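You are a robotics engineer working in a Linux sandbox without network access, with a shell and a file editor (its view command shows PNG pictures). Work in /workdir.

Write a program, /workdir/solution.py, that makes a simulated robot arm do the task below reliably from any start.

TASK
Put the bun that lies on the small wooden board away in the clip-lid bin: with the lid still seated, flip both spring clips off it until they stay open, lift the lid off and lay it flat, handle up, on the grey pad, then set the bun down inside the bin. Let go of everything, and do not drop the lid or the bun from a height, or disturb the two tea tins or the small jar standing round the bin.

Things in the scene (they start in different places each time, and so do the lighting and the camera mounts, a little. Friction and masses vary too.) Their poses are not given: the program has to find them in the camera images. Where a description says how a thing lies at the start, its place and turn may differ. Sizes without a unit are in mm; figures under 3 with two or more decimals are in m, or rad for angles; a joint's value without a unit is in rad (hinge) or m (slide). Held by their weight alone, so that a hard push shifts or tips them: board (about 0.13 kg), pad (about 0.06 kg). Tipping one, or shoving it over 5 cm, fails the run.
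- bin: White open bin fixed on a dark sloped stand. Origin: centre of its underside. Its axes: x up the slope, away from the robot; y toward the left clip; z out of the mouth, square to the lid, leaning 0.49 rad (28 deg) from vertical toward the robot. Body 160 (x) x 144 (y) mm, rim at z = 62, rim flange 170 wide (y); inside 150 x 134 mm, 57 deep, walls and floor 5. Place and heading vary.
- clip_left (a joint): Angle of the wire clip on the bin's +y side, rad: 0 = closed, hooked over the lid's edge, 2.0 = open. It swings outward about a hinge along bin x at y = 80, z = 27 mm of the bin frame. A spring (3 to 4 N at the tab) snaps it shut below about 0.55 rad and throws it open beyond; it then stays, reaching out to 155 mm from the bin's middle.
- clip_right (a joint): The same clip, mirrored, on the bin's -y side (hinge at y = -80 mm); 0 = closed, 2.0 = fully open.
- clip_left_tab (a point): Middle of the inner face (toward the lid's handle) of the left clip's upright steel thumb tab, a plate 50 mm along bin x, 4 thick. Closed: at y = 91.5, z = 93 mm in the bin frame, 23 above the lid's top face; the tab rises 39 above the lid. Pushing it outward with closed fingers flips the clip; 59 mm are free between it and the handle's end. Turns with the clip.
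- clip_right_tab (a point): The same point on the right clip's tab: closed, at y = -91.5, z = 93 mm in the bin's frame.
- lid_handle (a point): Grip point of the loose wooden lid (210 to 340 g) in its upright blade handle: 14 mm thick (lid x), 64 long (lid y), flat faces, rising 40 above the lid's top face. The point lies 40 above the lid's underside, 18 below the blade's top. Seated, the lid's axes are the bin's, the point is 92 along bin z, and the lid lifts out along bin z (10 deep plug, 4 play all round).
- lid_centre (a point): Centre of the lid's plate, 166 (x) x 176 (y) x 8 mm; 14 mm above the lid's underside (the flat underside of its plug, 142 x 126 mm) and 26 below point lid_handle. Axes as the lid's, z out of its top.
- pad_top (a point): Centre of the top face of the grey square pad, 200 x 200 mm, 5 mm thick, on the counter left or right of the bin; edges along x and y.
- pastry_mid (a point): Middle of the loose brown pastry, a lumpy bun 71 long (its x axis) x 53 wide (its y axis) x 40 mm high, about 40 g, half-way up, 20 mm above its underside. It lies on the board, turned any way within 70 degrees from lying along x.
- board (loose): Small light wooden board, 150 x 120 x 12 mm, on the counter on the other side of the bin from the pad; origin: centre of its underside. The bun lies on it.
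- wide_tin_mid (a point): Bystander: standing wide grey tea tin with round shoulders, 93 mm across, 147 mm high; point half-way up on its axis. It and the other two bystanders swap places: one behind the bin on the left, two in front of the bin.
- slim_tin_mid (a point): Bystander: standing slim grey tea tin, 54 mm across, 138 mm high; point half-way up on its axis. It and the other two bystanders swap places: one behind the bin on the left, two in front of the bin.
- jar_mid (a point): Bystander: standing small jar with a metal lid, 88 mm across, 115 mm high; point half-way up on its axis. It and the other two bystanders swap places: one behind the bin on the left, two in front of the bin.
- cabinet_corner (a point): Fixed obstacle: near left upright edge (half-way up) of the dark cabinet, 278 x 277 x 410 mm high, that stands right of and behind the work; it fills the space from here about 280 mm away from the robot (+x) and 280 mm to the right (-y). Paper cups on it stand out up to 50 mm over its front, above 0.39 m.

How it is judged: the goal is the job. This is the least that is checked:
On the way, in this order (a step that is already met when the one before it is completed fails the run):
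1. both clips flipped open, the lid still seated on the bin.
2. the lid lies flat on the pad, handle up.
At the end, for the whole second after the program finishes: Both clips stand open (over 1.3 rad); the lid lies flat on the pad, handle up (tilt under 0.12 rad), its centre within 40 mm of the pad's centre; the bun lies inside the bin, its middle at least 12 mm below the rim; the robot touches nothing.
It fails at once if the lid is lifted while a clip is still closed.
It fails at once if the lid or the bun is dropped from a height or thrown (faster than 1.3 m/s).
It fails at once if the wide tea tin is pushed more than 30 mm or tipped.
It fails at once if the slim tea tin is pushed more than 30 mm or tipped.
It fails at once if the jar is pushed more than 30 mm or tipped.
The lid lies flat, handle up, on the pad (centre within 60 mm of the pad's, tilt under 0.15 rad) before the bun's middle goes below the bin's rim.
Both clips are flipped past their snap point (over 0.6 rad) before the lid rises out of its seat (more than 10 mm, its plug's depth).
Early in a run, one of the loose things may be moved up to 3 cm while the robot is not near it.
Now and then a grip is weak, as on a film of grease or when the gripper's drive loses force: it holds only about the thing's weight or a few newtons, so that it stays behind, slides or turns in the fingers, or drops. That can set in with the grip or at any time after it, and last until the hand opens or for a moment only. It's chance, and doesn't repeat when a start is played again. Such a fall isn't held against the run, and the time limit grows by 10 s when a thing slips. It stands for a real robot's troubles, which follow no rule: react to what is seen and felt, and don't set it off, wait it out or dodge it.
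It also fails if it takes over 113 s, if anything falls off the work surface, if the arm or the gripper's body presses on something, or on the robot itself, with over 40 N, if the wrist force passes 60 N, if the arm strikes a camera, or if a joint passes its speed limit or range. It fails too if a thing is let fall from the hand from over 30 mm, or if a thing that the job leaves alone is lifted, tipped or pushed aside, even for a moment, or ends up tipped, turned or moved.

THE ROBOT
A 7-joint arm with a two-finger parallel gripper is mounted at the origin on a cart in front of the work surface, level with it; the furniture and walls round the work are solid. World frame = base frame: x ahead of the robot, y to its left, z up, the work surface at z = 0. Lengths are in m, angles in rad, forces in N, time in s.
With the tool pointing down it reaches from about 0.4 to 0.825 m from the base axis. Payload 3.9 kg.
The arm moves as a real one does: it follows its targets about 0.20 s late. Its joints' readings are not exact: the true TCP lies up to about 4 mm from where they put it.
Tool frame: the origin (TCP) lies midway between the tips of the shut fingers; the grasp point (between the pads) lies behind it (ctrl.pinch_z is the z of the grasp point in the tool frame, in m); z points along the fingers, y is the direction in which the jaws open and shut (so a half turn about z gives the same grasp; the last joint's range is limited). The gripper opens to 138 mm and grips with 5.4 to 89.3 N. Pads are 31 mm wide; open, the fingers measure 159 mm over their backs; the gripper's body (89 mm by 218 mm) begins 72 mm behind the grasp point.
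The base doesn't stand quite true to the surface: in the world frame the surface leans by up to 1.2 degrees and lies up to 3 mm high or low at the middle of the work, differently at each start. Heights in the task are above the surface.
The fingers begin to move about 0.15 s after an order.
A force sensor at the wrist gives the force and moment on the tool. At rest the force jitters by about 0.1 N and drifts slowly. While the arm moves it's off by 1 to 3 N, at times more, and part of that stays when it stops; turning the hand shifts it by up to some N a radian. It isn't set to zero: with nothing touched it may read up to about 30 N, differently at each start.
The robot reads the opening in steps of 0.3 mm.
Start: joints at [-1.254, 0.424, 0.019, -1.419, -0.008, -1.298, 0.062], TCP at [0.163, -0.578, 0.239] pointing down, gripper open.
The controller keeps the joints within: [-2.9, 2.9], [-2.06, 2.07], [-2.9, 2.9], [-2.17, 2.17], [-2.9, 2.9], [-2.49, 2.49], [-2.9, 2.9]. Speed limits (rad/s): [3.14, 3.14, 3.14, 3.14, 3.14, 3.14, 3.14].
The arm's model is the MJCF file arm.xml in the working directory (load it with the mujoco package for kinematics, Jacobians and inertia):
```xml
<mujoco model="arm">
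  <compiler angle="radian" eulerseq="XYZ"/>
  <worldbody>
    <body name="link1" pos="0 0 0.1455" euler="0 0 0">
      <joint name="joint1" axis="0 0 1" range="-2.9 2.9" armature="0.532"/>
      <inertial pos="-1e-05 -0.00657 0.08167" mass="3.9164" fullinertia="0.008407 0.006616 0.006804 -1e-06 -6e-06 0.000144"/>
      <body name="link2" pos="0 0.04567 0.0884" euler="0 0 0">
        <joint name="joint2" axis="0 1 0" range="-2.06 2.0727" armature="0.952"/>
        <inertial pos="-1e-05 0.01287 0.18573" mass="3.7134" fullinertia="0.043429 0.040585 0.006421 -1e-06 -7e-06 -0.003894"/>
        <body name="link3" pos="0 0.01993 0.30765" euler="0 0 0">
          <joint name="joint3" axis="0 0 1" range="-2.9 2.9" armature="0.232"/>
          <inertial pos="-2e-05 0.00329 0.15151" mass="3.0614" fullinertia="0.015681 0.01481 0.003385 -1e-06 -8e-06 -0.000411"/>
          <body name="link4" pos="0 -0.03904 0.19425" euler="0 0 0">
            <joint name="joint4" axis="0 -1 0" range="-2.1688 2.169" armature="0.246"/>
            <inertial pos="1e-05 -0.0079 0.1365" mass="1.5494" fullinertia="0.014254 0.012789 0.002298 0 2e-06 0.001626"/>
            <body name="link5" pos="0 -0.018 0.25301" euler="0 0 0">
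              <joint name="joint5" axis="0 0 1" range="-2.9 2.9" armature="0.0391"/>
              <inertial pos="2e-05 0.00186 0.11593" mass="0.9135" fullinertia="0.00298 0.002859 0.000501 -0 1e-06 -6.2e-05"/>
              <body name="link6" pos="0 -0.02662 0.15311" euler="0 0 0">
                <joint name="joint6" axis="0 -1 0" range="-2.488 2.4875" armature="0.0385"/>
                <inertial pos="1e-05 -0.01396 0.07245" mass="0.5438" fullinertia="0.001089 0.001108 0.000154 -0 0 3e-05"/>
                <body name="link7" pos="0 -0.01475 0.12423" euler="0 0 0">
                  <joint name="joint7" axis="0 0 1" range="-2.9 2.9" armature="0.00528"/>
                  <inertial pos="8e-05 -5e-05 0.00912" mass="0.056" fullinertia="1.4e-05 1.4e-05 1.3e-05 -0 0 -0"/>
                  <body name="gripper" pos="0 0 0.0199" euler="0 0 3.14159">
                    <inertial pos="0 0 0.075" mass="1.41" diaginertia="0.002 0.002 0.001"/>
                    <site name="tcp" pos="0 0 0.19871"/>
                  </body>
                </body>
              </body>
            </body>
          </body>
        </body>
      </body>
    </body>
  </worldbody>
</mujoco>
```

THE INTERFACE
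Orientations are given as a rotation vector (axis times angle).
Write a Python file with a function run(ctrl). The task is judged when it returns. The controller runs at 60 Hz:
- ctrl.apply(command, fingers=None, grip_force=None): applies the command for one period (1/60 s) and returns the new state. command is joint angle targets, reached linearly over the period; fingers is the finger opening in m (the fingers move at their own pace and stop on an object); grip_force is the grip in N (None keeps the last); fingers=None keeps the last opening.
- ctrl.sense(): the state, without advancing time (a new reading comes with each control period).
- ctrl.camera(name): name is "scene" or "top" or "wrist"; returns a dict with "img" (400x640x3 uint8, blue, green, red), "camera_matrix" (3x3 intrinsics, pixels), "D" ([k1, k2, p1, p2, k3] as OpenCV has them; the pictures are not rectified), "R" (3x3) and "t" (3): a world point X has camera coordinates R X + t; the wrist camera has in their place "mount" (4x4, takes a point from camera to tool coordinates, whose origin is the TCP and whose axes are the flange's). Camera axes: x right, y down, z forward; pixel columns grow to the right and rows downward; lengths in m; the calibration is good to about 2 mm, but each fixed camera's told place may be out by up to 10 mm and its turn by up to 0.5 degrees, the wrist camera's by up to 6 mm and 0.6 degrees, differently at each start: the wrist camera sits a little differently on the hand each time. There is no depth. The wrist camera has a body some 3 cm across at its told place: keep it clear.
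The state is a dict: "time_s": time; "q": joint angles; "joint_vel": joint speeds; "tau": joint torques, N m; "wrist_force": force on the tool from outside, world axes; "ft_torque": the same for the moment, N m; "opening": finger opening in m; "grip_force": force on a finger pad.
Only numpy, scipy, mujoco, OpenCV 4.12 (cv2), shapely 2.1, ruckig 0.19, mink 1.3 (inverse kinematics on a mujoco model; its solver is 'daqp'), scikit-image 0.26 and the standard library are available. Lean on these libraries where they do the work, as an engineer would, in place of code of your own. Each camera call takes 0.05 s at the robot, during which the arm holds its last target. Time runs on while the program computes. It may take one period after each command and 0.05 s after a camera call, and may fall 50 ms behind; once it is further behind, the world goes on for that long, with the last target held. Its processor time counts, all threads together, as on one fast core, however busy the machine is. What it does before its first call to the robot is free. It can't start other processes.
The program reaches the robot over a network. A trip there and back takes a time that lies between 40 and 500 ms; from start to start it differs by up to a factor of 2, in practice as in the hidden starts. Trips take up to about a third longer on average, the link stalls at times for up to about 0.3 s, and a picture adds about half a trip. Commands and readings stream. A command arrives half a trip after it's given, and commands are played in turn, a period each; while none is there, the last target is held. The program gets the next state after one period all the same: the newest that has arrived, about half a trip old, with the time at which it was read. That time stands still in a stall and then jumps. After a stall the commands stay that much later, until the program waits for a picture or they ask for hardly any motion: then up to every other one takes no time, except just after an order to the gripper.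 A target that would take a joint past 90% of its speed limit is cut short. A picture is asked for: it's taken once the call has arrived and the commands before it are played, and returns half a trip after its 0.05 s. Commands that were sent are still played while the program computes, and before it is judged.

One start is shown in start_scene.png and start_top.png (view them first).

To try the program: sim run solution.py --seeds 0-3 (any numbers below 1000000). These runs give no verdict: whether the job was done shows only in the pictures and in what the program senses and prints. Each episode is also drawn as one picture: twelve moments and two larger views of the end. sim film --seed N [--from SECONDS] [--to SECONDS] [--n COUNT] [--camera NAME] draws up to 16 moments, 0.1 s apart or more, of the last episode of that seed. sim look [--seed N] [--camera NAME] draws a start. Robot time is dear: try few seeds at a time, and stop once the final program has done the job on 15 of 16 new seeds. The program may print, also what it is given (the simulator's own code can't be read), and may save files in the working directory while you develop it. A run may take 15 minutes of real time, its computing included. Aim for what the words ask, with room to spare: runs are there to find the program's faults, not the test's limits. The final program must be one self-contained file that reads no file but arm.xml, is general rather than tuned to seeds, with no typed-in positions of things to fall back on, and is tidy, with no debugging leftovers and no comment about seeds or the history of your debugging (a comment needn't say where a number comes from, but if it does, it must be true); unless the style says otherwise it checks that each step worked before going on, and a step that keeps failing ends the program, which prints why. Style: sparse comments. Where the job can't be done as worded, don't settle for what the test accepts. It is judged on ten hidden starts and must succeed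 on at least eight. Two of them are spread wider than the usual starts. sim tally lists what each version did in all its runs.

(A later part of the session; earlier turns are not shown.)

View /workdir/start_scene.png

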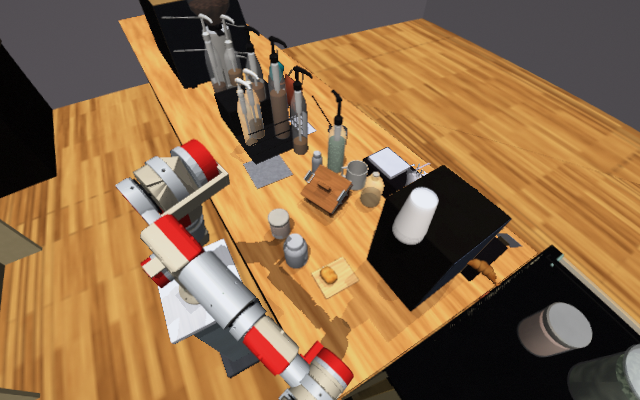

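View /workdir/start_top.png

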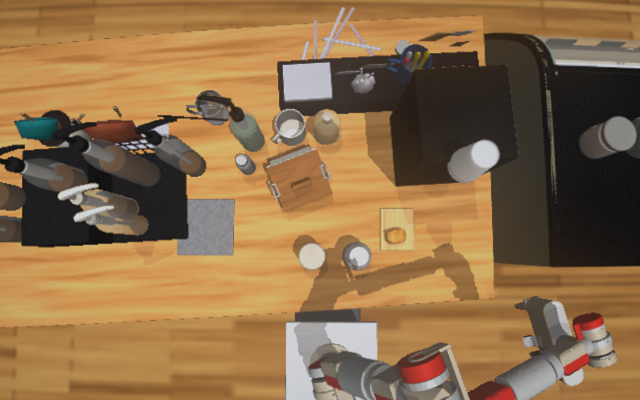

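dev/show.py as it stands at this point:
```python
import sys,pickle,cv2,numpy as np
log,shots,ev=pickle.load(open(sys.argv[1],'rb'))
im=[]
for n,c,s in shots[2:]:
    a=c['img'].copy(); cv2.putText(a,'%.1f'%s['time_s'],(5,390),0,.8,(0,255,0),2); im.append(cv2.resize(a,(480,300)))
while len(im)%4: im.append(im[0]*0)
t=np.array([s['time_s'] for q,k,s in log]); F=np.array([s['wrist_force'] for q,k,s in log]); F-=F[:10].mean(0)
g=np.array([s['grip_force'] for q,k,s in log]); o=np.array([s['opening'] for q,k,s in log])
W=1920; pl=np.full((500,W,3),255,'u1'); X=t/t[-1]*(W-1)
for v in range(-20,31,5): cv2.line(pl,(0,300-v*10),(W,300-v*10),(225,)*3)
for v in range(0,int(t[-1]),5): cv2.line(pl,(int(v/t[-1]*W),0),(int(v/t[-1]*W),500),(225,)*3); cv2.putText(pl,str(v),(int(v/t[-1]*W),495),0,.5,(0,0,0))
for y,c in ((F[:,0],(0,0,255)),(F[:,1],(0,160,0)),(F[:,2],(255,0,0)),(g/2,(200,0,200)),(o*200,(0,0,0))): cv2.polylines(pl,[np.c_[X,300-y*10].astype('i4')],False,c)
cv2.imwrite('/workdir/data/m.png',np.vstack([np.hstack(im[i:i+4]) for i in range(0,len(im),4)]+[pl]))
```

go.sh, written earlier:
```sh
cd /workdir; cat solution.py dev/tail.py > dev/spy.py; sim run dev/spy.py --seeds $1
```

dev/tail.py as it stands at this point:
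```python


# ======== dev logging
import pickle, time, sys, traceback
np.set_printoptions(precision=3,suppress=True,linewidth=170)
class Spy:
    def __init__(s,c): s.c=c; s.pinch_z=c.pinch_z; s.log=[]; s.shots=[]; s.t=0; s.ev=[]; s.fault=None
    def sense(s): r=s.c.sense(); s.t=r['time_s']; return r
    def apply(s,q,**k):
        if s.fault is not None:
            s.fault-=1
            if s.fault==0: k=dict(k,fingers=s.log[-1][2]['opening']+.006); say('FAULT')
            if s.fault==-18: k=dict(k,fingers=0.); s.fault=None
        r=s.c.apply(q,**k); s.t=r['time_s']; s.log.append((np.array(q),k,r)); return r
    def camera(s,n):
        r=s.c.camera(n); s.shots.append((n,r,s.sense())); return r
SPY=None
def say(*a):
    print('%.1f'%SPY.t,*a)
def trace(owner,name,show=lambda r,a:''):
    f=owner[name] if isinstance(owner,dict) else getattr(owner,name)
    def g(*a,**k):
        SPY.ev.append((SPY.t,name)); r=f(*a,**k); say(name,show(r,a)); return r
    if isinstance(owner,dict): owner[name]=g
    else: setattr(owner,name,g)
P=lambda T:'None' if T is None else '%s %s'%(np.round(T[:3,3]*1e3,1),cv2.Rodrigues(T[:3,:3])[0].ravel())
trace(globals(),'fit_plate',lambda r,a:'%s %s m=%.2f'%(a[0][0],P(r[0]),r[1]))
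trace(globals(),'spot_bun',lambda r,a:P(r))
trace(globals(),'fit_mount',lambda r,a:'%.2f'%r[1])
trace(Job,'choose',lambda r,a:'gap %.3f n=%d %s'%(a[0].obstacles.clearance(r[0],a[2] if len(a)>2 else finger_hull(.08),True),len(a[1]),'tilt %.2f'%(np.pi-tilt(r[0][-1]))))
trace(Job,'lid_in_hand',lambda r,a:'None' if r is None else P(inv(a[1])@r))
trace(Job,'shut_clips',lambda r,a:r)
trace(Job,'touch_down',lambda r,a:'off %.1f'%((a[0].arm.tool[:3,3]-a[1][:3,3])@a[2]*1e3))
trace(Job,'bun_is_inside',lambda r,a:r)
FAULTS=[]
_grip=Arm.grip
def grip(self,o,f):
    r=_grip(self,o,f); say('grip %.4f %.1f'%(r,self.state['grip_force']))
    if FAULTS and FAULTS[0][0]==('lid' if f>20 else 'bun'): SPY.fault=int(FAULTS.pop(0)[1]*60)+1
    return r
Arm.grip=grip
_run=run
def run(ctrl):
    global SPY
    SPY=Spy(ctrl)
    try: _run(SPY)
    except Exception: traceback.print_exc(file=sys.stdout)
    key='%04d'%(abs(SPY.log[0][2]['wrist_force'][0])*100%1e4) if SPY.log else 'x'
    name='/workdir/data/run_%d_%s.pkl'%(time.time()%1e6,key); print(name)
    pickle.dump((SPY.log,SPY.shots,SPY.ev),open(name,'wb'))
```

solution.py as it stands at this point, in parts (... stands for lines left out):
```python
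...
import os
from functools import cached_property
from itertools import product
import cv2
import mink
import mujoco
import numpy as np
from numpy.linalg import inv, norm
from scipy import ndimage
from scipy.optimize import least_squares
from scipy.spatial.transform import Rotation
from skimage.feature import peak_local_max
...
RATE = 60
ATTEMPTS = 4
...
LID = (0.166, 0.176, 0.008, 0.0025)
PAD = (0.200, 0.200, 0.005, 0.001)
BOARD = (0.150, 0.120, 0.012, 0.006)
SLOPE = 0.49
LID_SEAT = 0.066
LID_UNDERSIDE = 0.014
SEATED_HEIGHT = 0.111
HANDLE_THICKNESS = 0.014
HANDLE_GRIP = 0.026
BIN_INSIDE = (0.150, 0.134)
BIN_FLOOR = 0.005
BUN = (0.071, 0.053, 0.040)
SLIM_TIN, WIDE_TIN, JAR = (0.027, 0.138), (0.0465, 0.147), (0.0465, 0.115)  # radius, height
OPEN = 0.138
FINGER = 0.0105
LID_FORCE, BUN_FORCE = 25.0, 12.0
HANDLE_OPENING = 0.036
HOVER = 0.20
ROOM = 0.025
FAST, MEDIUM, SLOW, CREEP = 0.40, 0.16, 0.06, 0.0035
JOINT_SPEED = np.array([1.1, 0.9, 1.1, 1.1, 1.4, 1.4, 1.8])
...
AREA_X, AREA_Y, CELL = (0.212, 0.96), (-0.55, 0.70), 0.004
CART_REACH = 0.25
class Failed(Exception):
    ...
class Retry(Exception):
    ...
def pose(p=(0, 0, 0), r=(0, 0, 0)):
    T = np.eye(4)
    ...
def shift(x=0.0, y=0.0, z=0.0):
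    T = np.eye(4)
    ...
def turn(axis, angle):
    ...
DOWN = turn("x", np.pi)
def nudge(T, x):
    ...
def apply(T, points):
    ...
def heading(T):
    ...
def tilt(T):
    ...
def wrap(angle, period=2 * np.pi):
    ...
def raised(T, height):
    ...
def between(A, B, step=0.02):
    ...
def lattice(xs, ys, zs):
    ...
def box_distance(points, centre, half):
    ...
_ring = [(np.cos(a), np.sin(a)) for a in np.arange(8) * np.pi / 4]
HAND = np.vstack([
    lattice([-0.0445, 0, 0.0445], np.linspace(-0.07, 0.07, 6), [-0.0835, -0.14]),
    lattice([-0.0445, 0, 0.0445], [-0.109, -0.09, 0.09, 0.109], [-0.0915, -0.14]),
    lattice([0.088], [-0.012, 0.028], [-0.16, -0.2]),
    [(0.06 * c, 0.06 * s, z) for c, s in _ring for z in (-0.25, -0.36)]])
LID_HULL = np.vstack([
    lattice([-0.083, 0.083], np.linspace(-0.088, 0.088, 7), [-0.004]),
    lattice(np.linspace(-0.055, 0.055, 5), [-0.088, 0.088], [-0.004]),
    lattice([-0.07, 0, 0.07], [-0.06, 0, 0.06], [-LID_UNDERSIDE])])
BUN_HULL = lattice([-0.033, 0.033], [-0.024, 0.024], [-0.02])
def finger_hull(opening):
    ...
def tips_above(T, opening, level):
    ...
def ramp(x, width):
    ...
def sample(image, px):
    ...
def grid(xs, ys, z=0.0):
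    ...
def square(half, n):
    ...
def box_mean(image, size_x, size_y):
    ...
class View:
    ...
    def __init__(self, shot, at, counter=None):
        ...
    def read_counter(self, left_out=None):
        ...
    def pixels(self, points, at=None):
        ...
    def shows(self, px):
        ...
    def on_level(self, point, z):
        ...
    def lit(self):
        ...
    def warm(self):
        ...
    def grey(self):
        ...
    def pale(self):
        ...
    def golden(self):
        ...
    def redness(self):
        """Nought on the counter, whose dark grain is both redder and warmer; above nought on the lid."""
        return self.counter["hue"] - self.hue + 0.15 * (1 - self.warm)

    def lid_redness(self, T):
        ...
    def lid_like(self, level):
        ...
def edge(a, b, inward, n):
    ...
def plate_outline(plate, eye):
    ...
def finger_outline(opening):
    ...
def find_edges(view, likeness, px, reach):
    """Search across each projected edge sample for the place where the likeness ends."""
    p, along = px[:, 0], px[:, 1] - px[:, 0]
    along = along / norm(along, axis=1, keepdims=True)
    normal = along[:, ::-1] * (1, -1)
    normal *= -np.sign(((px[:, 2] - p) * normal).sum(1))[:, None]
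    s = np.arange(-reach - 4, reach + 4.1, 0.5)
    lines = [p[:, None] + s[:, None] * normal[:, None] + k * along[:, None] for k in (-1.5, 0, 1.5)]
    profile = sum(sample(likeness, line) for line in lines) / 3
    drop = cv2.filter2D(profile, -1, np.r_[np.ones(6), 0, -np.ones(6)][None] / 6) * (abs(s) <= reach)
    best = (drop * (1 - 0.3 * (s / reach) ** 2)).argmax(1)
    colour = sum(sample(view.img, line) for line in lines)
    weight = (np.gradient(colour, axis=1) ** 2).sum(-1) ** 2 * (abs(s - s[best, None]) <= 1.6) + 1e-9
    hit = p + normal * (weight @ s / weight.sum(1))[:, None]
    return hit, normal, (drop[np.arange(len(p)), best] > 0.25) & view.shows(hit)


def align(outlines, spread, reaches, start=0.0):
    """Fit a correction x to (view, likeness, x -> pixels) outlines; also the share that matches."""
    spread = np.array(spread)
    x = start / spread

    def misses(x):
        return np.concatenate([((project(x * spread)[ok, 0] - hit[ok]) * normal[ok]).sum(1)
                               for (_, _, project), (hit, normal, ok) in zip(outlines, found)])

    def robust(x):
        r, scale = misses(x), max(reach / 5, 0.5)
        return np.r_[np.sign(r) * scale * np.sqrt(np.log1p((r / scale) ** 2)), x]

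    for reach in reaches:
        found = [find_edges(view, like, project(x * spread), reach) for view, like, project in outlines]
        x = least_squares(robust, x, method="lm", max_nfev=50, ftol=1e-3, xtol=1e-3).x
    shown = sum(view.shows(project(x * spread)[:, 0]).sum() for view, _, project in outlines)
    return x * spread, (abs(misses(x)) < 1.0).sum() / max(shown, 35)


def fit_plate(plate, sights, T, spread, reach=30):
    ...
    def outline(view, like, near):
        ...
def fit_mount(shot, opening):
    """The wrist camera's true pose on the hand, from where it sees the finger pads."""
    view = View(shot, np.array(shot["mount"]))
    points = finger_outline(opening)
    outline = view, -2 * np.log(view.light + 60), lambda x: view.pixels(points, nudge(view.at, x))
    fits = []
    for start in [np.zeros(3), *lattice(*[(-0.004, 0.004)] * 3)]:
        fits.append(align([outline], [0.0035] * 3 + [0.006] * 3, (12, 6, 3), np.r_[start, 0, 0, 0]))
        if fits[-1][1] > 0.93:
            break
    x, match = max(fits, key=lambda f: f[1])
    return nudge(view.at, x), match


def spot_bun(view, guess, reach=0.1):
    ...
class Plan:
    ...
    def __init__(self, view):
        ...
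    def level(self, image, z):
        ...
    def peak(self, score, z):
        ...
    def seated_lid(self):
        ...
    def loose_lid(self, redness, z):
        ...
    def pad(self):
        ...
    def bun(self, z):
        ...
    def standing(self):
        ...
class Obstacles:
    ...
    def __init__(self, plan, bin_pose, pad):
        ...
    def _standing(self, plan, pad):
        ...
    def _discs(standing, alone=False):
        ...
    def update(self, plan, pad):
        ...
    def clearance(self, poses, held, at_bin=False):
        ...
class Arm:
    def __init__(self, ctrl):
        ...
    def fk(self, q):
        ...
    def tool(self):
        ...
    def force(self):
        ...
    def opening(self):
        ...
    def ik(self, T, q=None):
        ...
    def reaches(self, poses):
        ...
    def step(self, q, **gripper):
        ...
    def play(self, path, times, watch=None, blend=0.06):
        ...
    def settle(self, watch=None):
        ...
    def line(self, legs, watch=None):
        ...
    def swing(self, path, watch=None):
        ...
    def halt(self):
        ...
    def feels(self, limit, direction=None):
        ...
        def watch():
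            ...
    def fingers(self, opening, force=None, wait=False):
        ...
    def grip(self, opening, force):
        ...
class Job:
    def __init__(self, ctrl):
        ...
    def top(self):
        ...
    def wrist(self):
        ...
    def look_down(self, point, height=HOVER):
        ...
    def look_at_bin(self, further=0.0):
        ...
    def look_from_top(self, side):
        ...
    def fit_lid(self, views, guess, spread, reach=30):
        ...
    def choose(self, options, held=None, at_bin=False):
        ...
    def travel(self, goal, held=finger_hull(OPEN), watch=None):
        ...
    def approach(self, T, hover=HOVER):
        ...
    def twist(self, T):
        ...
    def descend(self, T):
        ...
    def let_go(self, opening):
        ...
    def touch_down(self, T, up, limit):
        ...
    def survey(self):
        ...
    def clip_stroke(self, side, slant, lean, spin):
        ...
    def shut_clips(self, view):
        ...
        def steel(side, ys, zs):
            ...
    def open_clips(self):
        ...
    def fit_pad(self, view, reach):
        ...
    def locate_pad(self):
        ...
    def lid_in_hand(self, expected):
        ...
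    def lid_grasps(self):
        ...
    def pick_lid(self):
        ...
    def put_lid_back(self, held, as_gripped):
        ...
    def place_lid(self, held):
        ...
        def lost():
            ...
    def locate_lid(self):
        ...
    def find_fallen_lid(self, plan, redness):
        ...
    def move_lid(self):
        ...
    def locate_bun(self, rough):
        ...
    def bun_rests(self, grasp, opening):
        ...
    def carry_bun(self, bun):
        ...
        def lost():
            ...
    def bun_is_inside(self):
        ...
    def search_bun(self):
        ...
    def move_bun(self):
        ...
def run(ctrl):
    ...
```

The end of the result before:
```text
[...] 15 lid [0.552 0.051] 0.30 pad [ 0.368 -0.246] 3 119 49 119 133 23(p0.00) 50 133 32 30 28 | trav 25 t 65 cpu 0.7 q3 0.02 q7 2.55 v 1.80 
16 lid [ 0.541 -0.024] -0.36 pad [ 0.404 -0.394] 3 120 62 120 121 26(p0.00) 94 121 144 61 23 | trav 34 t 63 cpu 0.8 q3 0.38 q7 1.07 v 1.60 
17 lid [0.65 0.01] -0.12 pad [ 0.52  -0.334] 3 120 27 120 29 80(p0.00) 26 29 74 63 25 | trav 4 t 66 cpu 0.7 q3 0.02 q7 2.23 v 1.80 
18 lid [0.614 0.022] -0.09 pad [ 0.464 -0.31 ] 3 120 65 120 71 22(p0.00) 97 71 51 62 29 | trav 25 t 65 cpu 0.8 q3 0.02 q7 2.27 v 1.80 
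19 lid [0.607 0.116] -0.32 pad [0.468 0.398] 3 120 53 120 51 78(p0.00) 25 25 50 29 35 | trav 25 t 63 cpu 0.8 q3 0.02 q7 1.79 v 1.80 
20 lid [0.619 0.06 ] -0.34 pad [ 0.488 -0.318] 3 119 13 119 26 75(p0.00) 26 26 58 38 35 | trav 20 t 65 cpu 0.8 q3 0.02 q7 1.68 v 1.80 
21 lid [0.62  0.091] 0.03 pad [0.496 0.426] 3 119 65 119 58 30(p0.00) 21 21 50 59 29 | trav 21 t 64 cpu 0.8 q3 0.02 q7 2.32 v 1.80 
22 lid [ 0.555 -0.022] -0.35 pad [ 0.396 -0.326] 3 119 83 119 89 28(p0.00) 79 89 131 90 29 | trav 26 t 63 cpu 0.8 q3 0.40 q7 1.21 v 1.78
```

```bash
cd /workdir; python - <<'E'
s=open('dev/tail.py').read()
s=s.replace("k=dict(k,fingers=s.log[-1][2]['opening']+.006); say('FAULT')","k=dict(k,fingers=s.log[-1][2]['opening']+(.001 if s.kind else .006)); say('FAULT'); s.loose=s.kind; s.fault=None if s.kind else 0")
s=s.replace("s.ev=[]; s.fault=None","s.ev=[]; s.fault=None; s.loose=False")
s=s.replace("        r=s.c.apply(q,**k);","        if s.loose and (k.get('fingers') or 0)>.03: s.loose=False\n        r=s.c.apply(q,**k); r=dict(r,grip_force=25.) if s.loose else r;")
s=s.replace("def sense(s): r=s.c.sense();","def sense(s): r=s.c.sense(); r=dict(r,grip_force=25.) if s.loose else r;")
s=s.replace("SPY.fault=int(FAULTS.pop(0)[1]*60)+1","SPY.kind=len(FAULTS[0])>2; SPY.fault=int(FAULTS.pop(0)[1]*60)+1")
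open('dev/tail.py','w').write(s)
E
sh dev/go.sh 71,65 "('lid',0.35,1),('lid',2.5)" | grep -v choose; sh dev/go.sh 200 "('lid',0.6),('lid',2.1)" | grep -v choose
```

```text
seed 71: ran (49.23 s, 0.85 s of it while the program computed)
  peaks (forces smoothed over 0.04 s; joint_speed as a share of its limit): {'wrist_N': 6.89, 'joint_speed': 0.58}
  printed:
    0.7 fit_mount 1.00
    0.7 fit_plate 0.166 [571.1 110.7 110.4] [ 0.022 -0.49   0.106] m=0.74
    5.2 fit_plate 0.166 [582.2 110.5 105.1] [ 0.018 -0.506  0.106] m=0.84
    17.4 shut_clips []
    20.1 fit_plate 0.2 [468.  401.7  -8.8] [-0.005 -0.009 -0.001] m=1.00
    23.8 fit_plate 0.166 [583.7 110.5 105. ] [ 0.017 -0.506  0.106] m=0.84
    26.2 grip 0.0140 25.0
    26.6 FAULT
    27.8 fit_plate 0.166 [583.1 108.9 105.7] [ 0.022 -0.507  0.111] m=0.98
    27.8 lid_in_hand [ -0.2  -1.5 -19. ] [ 0.006 -0.002  0.003]
    the lid is sliding in the fingers
    32.9 fit_plate 0.166 [579.9 109.2 105. ] [ 0.011 -0.503  0.107] m=0.98
    32.9 fit_plate 0.2 [467.1 404.9 -11.5] [-0.006 -0.01  -0.002] m=0.79
    the lid is not lying on the pad yet
    35.7 fit_plate 0.166 [583.9 109.3 104.9] [ 0.012 -0.503  0.104] m=0.94
    38.2 grip 0.0140 19.5
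    40.0 fit_plate 0.166 [572.9 107.3 122.5] [ 0.021 -0.503  0.109] m=0.98
    40.0 lid_in_hand [-0.  -0.4  1.1] [ 0.01  -0.003  0.002]
    41.1 FAULT
    the lid slipped out of the hand
    44.6 fit_plate 0.166 [466.9 393.    5.1] [-0.012 -0.003  1.568] m=0.00
    47.4 fit_plate 0.166 [431.7 127.    4.7] [ 0.028 -0.191  0.099] m=0.72
    47.4 fit_plate 0.166 [432.4 128.6  23.3] [-0.243 -0.372  1.62 ] m=0.68
    47.4 fit_plate 0.166 [431.8 126.9   4.9] [ 0.027 -0.193  0.1  ] m=0.73
    47.4 fit_plate 0.166 [432.5 128.6  23.7] [-0.244 -0.373  1.62 ] m=0.68
    47.4 fit_plate 0.166 [431.8 126.9   5. ] [ 0.028 -0.193  0.099] m=0.73
    47.4 fit_plate 0.166 [453.4 130.4  34.3] [0.865 0.462 1.572] m=0.53
    47.4 fit_plate 0.2 [469.6 402.2  -8.6] [-0.014 -0.012 -0.002] m=0.94
    the lid is not lying on the pad yet
    Stopped: no pose for the hand is both free and within reach.
    /workdir/data/run_217987_0478.pkl
seed 65: ran (55.96 s, 1.24 s of it while the program computed)
  peaks (forces smoothed over 0.04 s; joint_speed as a share of its limit): {'wrist_N': 8.38, 'joint_speed': 0.58}
  printed:
    0.6 fit_mount 1.00
    0.6 fit_plate 0.166 [551.4  -2.5 110.8] [-0.045 -0.489 -0.214] m=0.66
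    4.2 fit_plate 0.166 [551.9  -1.8 107.9] [-0.048 -0.49  -0.215] m=0.69
    16.3 shut_clips []
    18.6 fit_plate 0.2 [432.  310.5  -1.2] [-0.001 -0.001 -0.003] m=1.00
    22.4 fit_plate 0.166 [551.4  -2.3 108. ] [-0.054 -0.488 -0.214] m=0.42
    the lid is not where it was
    26.2 fit_plate 0.166 [551.2  -0.9 106.6] [-0.053 -0.489 -0.216] m=0.90
    26.2 fit_plate 0.2 [434.7 312.4  -1.2] [-0.001 -0.003 -0.01 ] m=0.69
    the lid is not lying on the pad yet
    28.5 fit_plate 0.166 [551.8  -1.9 107.4] [-0.055 -0.49  -0.217] m=0.52
    31.1 grip 0.0140 25.0
    31.4 FAULT
    32.7 fit_plate 0.166 [544.4   0.1 110.3] [-0.046 -0.463 -0.22 ] m=0.93
    32.7 lid_in_hand [ -4.5   0.1 -13.7] [ 0.005  0.026 -0.004]
    the lid is sliding in the fingers
    38.2 fit_plate 0.166 [551.2  -0.7 106.7] [-0.051 -0.49  -0.215] m=0.93
    38.2 fit_plate 0.2 [434.8 311.9  -1.2] [-0.002 -0.005 -0.007] m=0.66
    the lid is not lying on the pad yet
    40.5 fit_plate 0.166 [552.   -1.2 107.1] [-0.051 -0.49  -0.219] m=0.58
    43.1 grip 0.0140 25.0
    45.0 fit_plate 0.166 [541.1   0.2 124.3] [-0.047 -0.487 -0.22 ] m=0.72
    45.0 lid_in_hand [-0.5 -0.4  0.6] [ 0.004  0.001 -0.001]
    45.8 FAULT
    the lid slipped out of the hand
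    50.1 fit_plate 0.166 [422.  310.9  21.2] [0.018 0.02  0.075] m=0.01
    53.9 fit_plate 0.166 [465.1  -2.1  76.7] [-0.64  -0.586  1.051] m=0.76
    53.9 fit_plate 0.166 [463.3  -7.   69.3] [-1.043 -0.006  2.507] m=0.82
    53.9 fit_plate 0.166 [465.2  -2.1  76.9] [-0.64  -0.587  1.051] m=0.76
    53.9 fit_plate 0.166 [463.3  -7.   69.4] [-1.043 -0.006  2.506] m=0.82
    53.9 fit_plate 0.166 [465.2  -2.   77. ] [-0.64  -0.587  1.051] m=0.75
    53.9 fit_plate 0.166 [463.3  -7.   69.5] [-1.043 -0.006  2.507] m=0.82
    53.9 fit_plate 0.2 [434.1 311.4  -1.9] [-0.005 -0.002 -0.003] m=0.82
    the lid is not lying on the pad yet
    Stopped: no pose for the hand is both free and within reach.
    /workdir/data/run_218004_0100.pkl
seed 65 drawn, picture: /workdir/pics/film_18_65.png
seed 71 drawn, picture: /workdir/pics/film_18_71.png
2 run
seed 200: ran (96.02 s, 1.1 s of it while the program computed)
  peaks (forces smoothed over 0.04 s; joint_speed as a share of its limit): {'wrist_N': 7.29, 'joint_speed': 0.54}
  printed:
    0.8 fit_mount 1.00
    0.8 fit_plate 0.166 [568.7 -81.4 108.7] [-0.059 -0.488 -0.253] m=0.72
    4.4 fit_plate 0.166 [576.1 -72.8 110.6] [-0.059 -0.5   -0.256] m=0.84
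    16.9 shut_clips []
    19.9 fit_plate 0.2 [ 411.4 -425.4    0.5] [ 0.001 -0.012  0.002] m=1.00
    23.4 fit_plate 0.166 [576.6 -73.2 111.3] [-0.058 -0.499 -0.259] m=1.00
    25.9 grip 0.0140 25.0
    26.5 FAULT
    27.7 fit_plate 0.166 [567.5 -74.1 113.9] [-0.071 -0.479 -0.265] m=0.94
    27.7 lid_in_hand [ -3.6  -2.1 -13.2] [-0.015  0.014 -0.005]
    the lid is sliding in the fingers
    33.2 fit_plate 0.166 [575.1 -71.4 110.8] [-0.063 -0.508 -0.255] m=0.95
    33.2 fit_plate 0.2 [ 406.9 -425.8    0.6] [ 0.001 -0.012  0.001] m=0.63
    the lid is not lying on the pad yet
    36.1 fit_plate 0.166 [576.5 -72.4 111.4] [-0.06  -0.507 -0.261] m=0.93
    38.6 grip 0.0140 25.0
    40.4 fit_plate 0.166 [564.4 -70.6 127.1] [-0.064 -0.501 -0.262] m=0.94
    40.4 lid_in_hand [-0.5 -0.9  0.1] [-0.004  0.002  0.001]
    41.1 FAULT
    the lid slipped out of the hand
    45.3 fit_plate 0.166 [ 406.7 -425.8   17.1] [ 0.01  -0.008 -1.57 ] m=0.00
    53.1 fit_plate 0.166 [575.1 -70.8 110.6] [-0.063 -0.506 -0.256] m=0.93
    53.1 fit_plate 0.166 [575.8 -67.4 120.7] [-0.507 -0.418  1.258] m=0.80
    53.1 fit_plate 0.166 [575.1 -70.8 110.6] [-0.063 -0.506 -0.256] m=0.93
    53.1 fit_plate 0.166 [575.9 -67.4 120.8] [-0.507 -0.418  1.257] m=0.80
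    53.1 fit_plate 0.166 [575.1 -70.8 110.6] [-0.063 -0.506 -0.256] m=0.93
    53.1 fit_plate 0.166 [575.9 -67.4 120.9] [-0.508 -0.418  1.258] m=0.80
    53.1 fit_plate 0.2 [ 405.8 -426.2    0.7] [ 0.001 -0.012 -0.004] m=0.49
    the lid is not lying on the pad yet
    55.9 fit_plate 0.166 [576.8 -71.5 111.4] [-0.061 -0.505 -0.26 ] m=0.98
    58.5 grip 0.0138 25.0
    60.3 fit_plate 0.166 [565.2 -69.7 127.4] [-0.061 -0.5   -0.26 ] m=0.94
    60.3 lid_in_hand [-0.4 -0.8 -0. ] [-0.001  0.003  0.   ]
    65.4 fit_plate 0.166 [ 406.6 -426.1   44.4] [ 0.012 -0.01  -1.571] m=1.00
    65.4 lid_in_hand [ 0.1 -0.2 -0.8] [ 0.002  0.    -0.   ]
    69.2 touch_down off 0.5
    72.5 fit_plate 0.166 [ 406.9 -425.1   15.7] [ 0.014 -0.011 -1.57 ] m=1.00
    72.5 fit_plate 0.2 [ 409.  -427.1   -0.4] [ 0.001 -0.015 -0.002] m=1.00
    76.9 spot_bun [400.  229.7  32. ] [ 0.     0.    -0.235]
    76.9 fit_plate 0.15 [398.8 232.8   1.4] [ 0.001  0.001 -0.001] m=1.00
    80.9 grip 0.0512 12.0
    90.2 touch_down off -1.6
    94.4 spot_bun [565.4 -69.7  67.4] [ 0.     0.    -0.209]
    94.4 bun_is_inside True
    Done: the clips are open, the lid is on the pad and the bun is in the bin.
    /workdir/data/run_218185_0633.pkl
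seed 200 drawn, picture: /workdir/pics/film_19_200.png
1 run
```

```bash
cd /workdir; python dev/show.py data/run_217987_0478.pkl; cp data/m.png data/m1.png; python dev/show.py data/run_218004_0100.pkl; python -c "
import cv2,numpy as np
a=cv2.imread('data/m1.png');b=cv2.imread('data/m.png');cv2.imwrite('data/m.png',np.vstack([a[:-500],b[:-500]]))"
```

View /workdir/data/m.png

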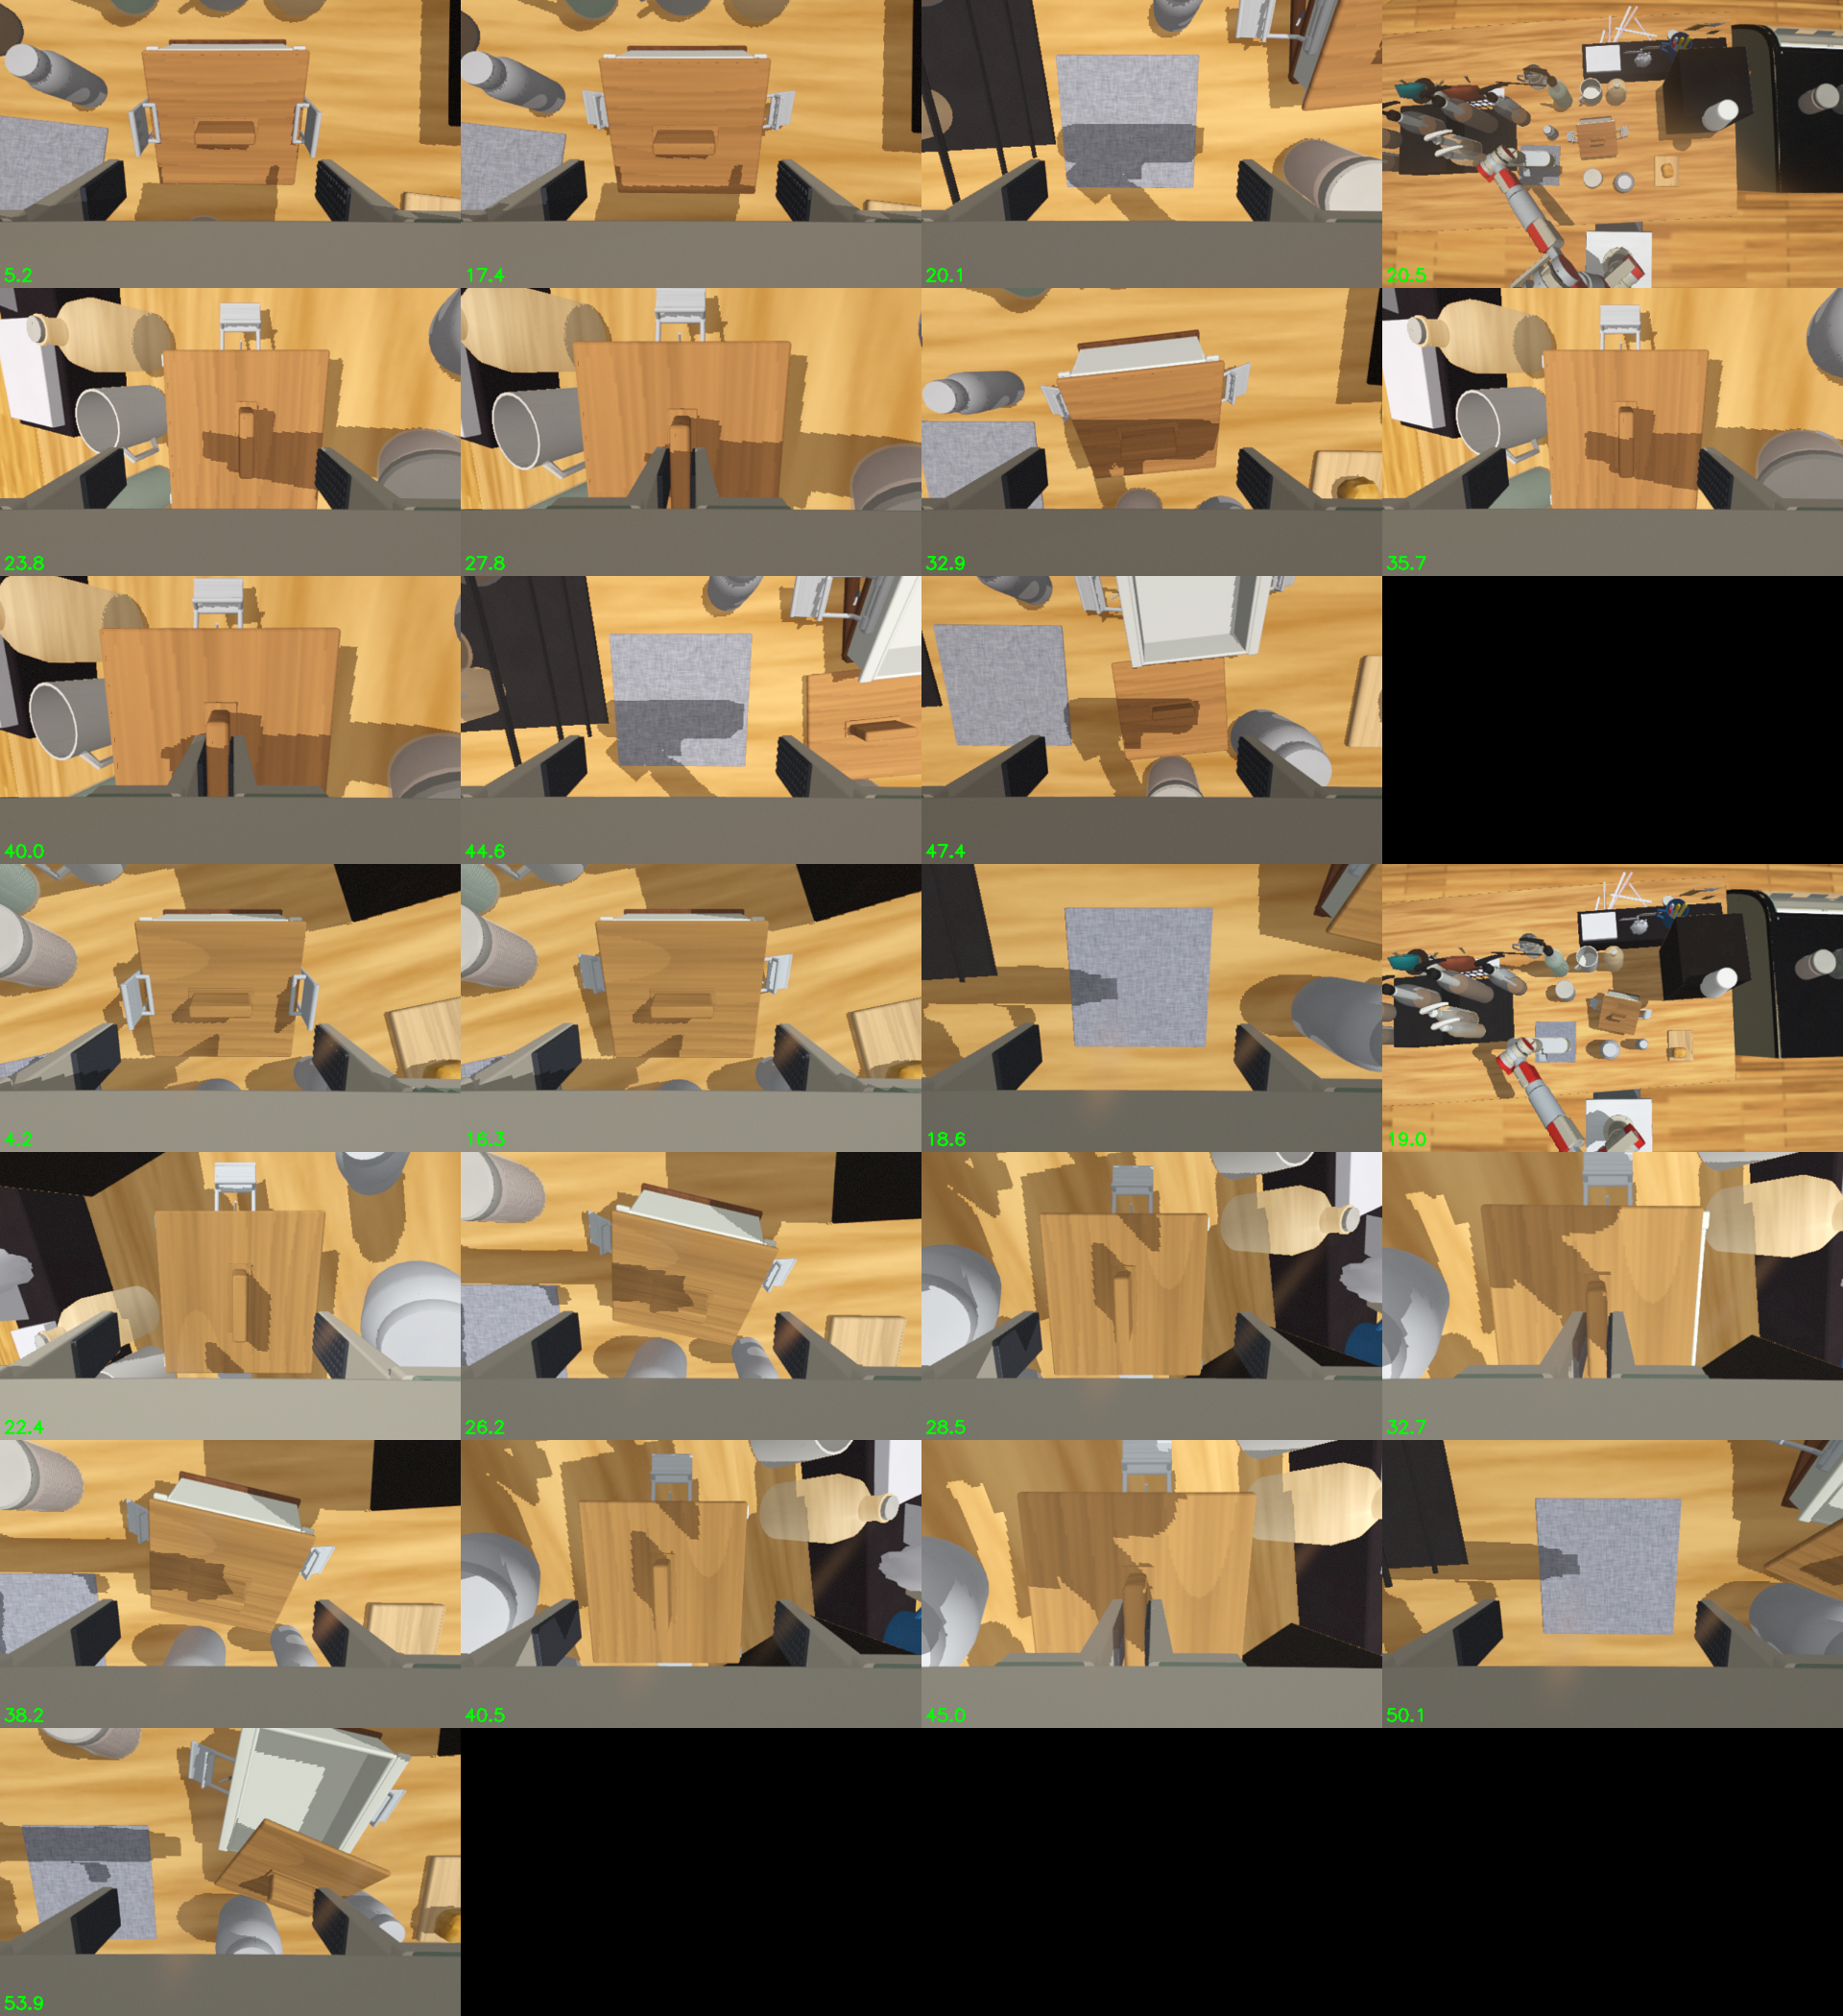

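```bash
cd /workdir; cat > dev/bench.py <<'E'
import sys,pickle,glob,time; sys.path.insert(0,'.')
import solution as S
from solution import *
np.set_printoptions(precision=2,suppress=True,linewidth=170)
class C:
    def sense(s): return {'q':np.zeros(7)}
a=Arm(C()); rng=np.random.default_rng(0); seen_=set(); tot=[]
for f in sorted(glob.glob('data/run_*')):
    log,shots,ev=pickle.load(open(f,'rb')); key=tuple(np.round(shots[0][1]['t'],4))
    if key in seen_ and '0100' not in f: continue
    seen_.add(key)
    c=shots[0][1]; M=np.eye(4);M[:3,:3]=c['R'];M[:3,3]=c['t']; r=Plan(View(c,inv(M)).read_counter()).seated_lid(); m,_=fit_mount(shots[1][1],.1375)
    ws=[x for x in shots[2:] if x[0]=='wrist']; Vs=[View(c,a.fk(s['q'])@m) for n,c,s in ws[:4]]
    cnt=Vs[0].read_counter(apply(r,square(.11,2)).reshape(-1,3)).counter
    for V in Vs: V.counter=cnt; V.last_row=V.pixels([0.0256, 0, -0.1015],m)[1]-12
    lv=Vs[0].lid_redness(r); sp=(0.02, 0.02, 0.01, 0.008, 0.008, 0.1)
    ref,_=fit_plate(LID,[(V,V.lid_like(lv)) for V in (Vs[0],Vs[1],Vs[3])],r,sp); out=[]
    for V in (Vs[0],Vs[3]):
        like=V.lid_like(lv); E=[]
        for k in range(12):
            g=shift(*rng.uniform(-1,1,3)*[.02,.02,.005])@ref@turn('z',rng.uniform(-.07,.07)); T,q=fit_plate(LID,[(V,like)],g,sp); E.append((norm(T[:3,3]-ref[:3,3])*1e3,q))
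        E=np.array(E); out+=[np.median(E[:,0]),E[:,0].max(),np.median(E[:,1]),E[:,1].min()]; tot.append(E)
    V=Vs[2]; H=a.fk(ws[2][2]['q']); out.append(fit_plate(LID,[(V,V.lid_like(lv))],shift(*H[:2,3],.02),(0.02, 0.02, 0.02, 0.15, 0.15, 0.2))[1])
    print(f[-15:],'%.3f'%lv,np.array(out))
E=np.concatenate(tot); print('bad>4mm',(E[:,0]>4).sum(),'bad accepted',((E[:,0]>4)&(E[:,1]>.55)).sum(),'of',len(E),'mean err',np.minimum(E[:,0],4).mean())
E
python dev/bench.py; cp solution.py dev/before_edges.py; python - <<'E'
exec(open('dev/ed.py').read())
rep("    drop = cv2.filter2D(profile","def align(",'''    drop = cv2.filter2D(profile, -1, np.r_[np.ones(6), 0, -np.ones(6)][None] / 6)
    slope = norm(np.gradient(sum(sample(view.img, line) for line in lines), axis=1), axis=-1)
    inside = cv2.filter2D(profile, -1, np.r_[np.ones(8), np.zeros(9)][None] / 8)
    score = (drop + 0.4 * np.minimum(slope / 16, 1) * np.minimum(2 * inside, 1)) * (abs(s) <= reach)
    best = (score * (1 - 0.3 * (s / reach) ** 2)).argmax(1)
    weight = slope ** 4 * (abs(s - s[best, None]) <= 1.6) + 1e-9
    hit = p + normal * (weight @ s / weight.sum(1))[:, None]
    return hit, normal, (score[np.arange(len(p)), best] > 0.25) & view.shows(hit)


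''')
sub("-2 * np.log(view.light + 60)","2 * np.log(120 / (view.light + 60))")
sub("where the likeness ends.","where the likeness ends or the colour jumps.")
save()
E
python dev/bench.py
cp solution.py dev/keep.py; sed -i 's/+ 0.15 \* (1 - self.warm)/+ 0.15 * (1 - self.warm) + 0.04 * np.log((self.light + 3) \/ self.counter["light"])/' solution.py; python dev/bench.py; cp solution.py dev/lum.py; cp dev/keep.py solution.py
```

```text
215761_1071.pkl 0.119 [0.56 0.58 0.84 0.84 1.45 1.58 0.98 0.98 0.02]
216576_0647.pkl 0.050 [0.1  0.12 0.83 0.83 0.28 0.29 0.86 0.86 0.  ]
216579_0027.pkl 0.101 [0.23 0.24 0.83 0.83 1.13 1.15 1.   1.   0.  ]
216581_0023.pkl 0.131 [0.17 0.19 0.81 0.81 1.34 1.38 0.91 0.91 0.  ]
216583_0379.pkl 0.129 [0.54 0.55 0.82 0.82 1.61 1.69 0.92 0.91 0.  ]
217122_1318.pkl 0.063 [0.23 0.26 0.8  0.78 0.86 0.87 0.89 0.89 0.  ]
217164_0300.pkl 0.147 [0.62 0.63 0.84 0.84 2.81 2.91 0.86 0.86 0.  ]
217311_0474.pkl 0.114 [0.83 0.86 0.84 0.84 0.82 0.83 0.95 0.95 0.  ]
217324_0654.pkl 0.080 [1.29 1.3  0.84 0.84 0.66 0.7  1.02 1.02 0.02]
218004_0100.pkl 0.054 [ 0.47  0.54  0.69  0.69  0.57 17.27  0.41  0.09  0.02]
bad>4mm 3 bad accepted 0 of 240 mean err 0.8732503587531159
215761_1071.pkl 0.119 [0.54 0.56 0.84 0.84 1.19 1.37 0.93 0.93 0.05]
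216576_0647.pkl 0.050 [0.07 0.09 0.84 0.84 0.24 0.25 0.86 0.86 0.02]
216579_0027.pkl 0.101 [0.23 0.23 0.83 0.83 1.1  1.12 0.98 0.98 0.08]
216581_0023.pkl 0.131 [0.28 0.28 0.81 0.81 1.07 1.12 0.91 0.91 0.  ]
216583_0379.pkl 0.129 [0.54 0.55 0.85 0.85 1.67 1.77 0.93 0.93 0.  ]
217122_1318.pkl 0.063 [0.22 0.29 0.85 0.83 0.86 0.87 0.92 0.92 0.  ]
217164_0300.pkl 0.147 [0.63 0.64 0.84 0.84 3.04 3.06 0.89 0.88 0.  ]
217311_0474.pkl 0.114 [ 0.84  0.88  0.84  0.84  0.9  24.65  0.94  0.55  0.1 ]
217324_0654.pkl 0.081 [1.33 1.34 0.83 0.83 0.62 0.69 0.97 0.97 0.07]
218004_0100.pkl 0.055 [ 0.62  0.68  0.75  0.74  1.32 26.77  0.84  0.78  0.02]
bad>4mm 2 bad accepted 1 of 240 mean err 0.8909472720990962
215761_1071.pkl 0.108 [0.54 0.56 0.84 0.84 1.38 1.48 0.96 0.95 0.03]
216576_0647.pkl 0.050 [0.08 0.09 0.82 0.82 0.26 0.26 0.86 0.86 0.  ]
216579_0027.pkl 0.091 [0.23 0.23 0.83 0.83 1.12 1.13 0.98 0.98 0.  ]
216581_0023.pkl 0.115 [0.28 0.28 0.81 0.81 1.14 1.21 0.91 0.91 0.  ]
216583_0379.pkl 0.120 [0.55 0.56 0.84 0.84 1.49 1.58 0.93 0.93 0.  ]
217122_1318.pkl 0.061 [0.11 0.21 0.84 0.84 0.98 0.99 0.94 0.94 0.  ]
217164_0300.pkl 0.138 [0.64 0.65 0.84 0.84 3.03 3.06 0.89 0.88 0.  ]
217311_0474.pkl 0.104 [ 0.93  0.95  0.84  0.84  0.87 24.6   0.94  0.54  0.01]
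217324_0654.pkl 0.069 [1.25 1.26 0.83 0.83 0.63 0.68 0.98 0.98 0.03]
218004_0100.pkl 0.050 [0.45 0.47 0.77 0.77 1.32 1.34 0.84 0.84 0.02]
bad>4mm 1 bad accepted 0 of 240 mean err 0.8757387461123635
```

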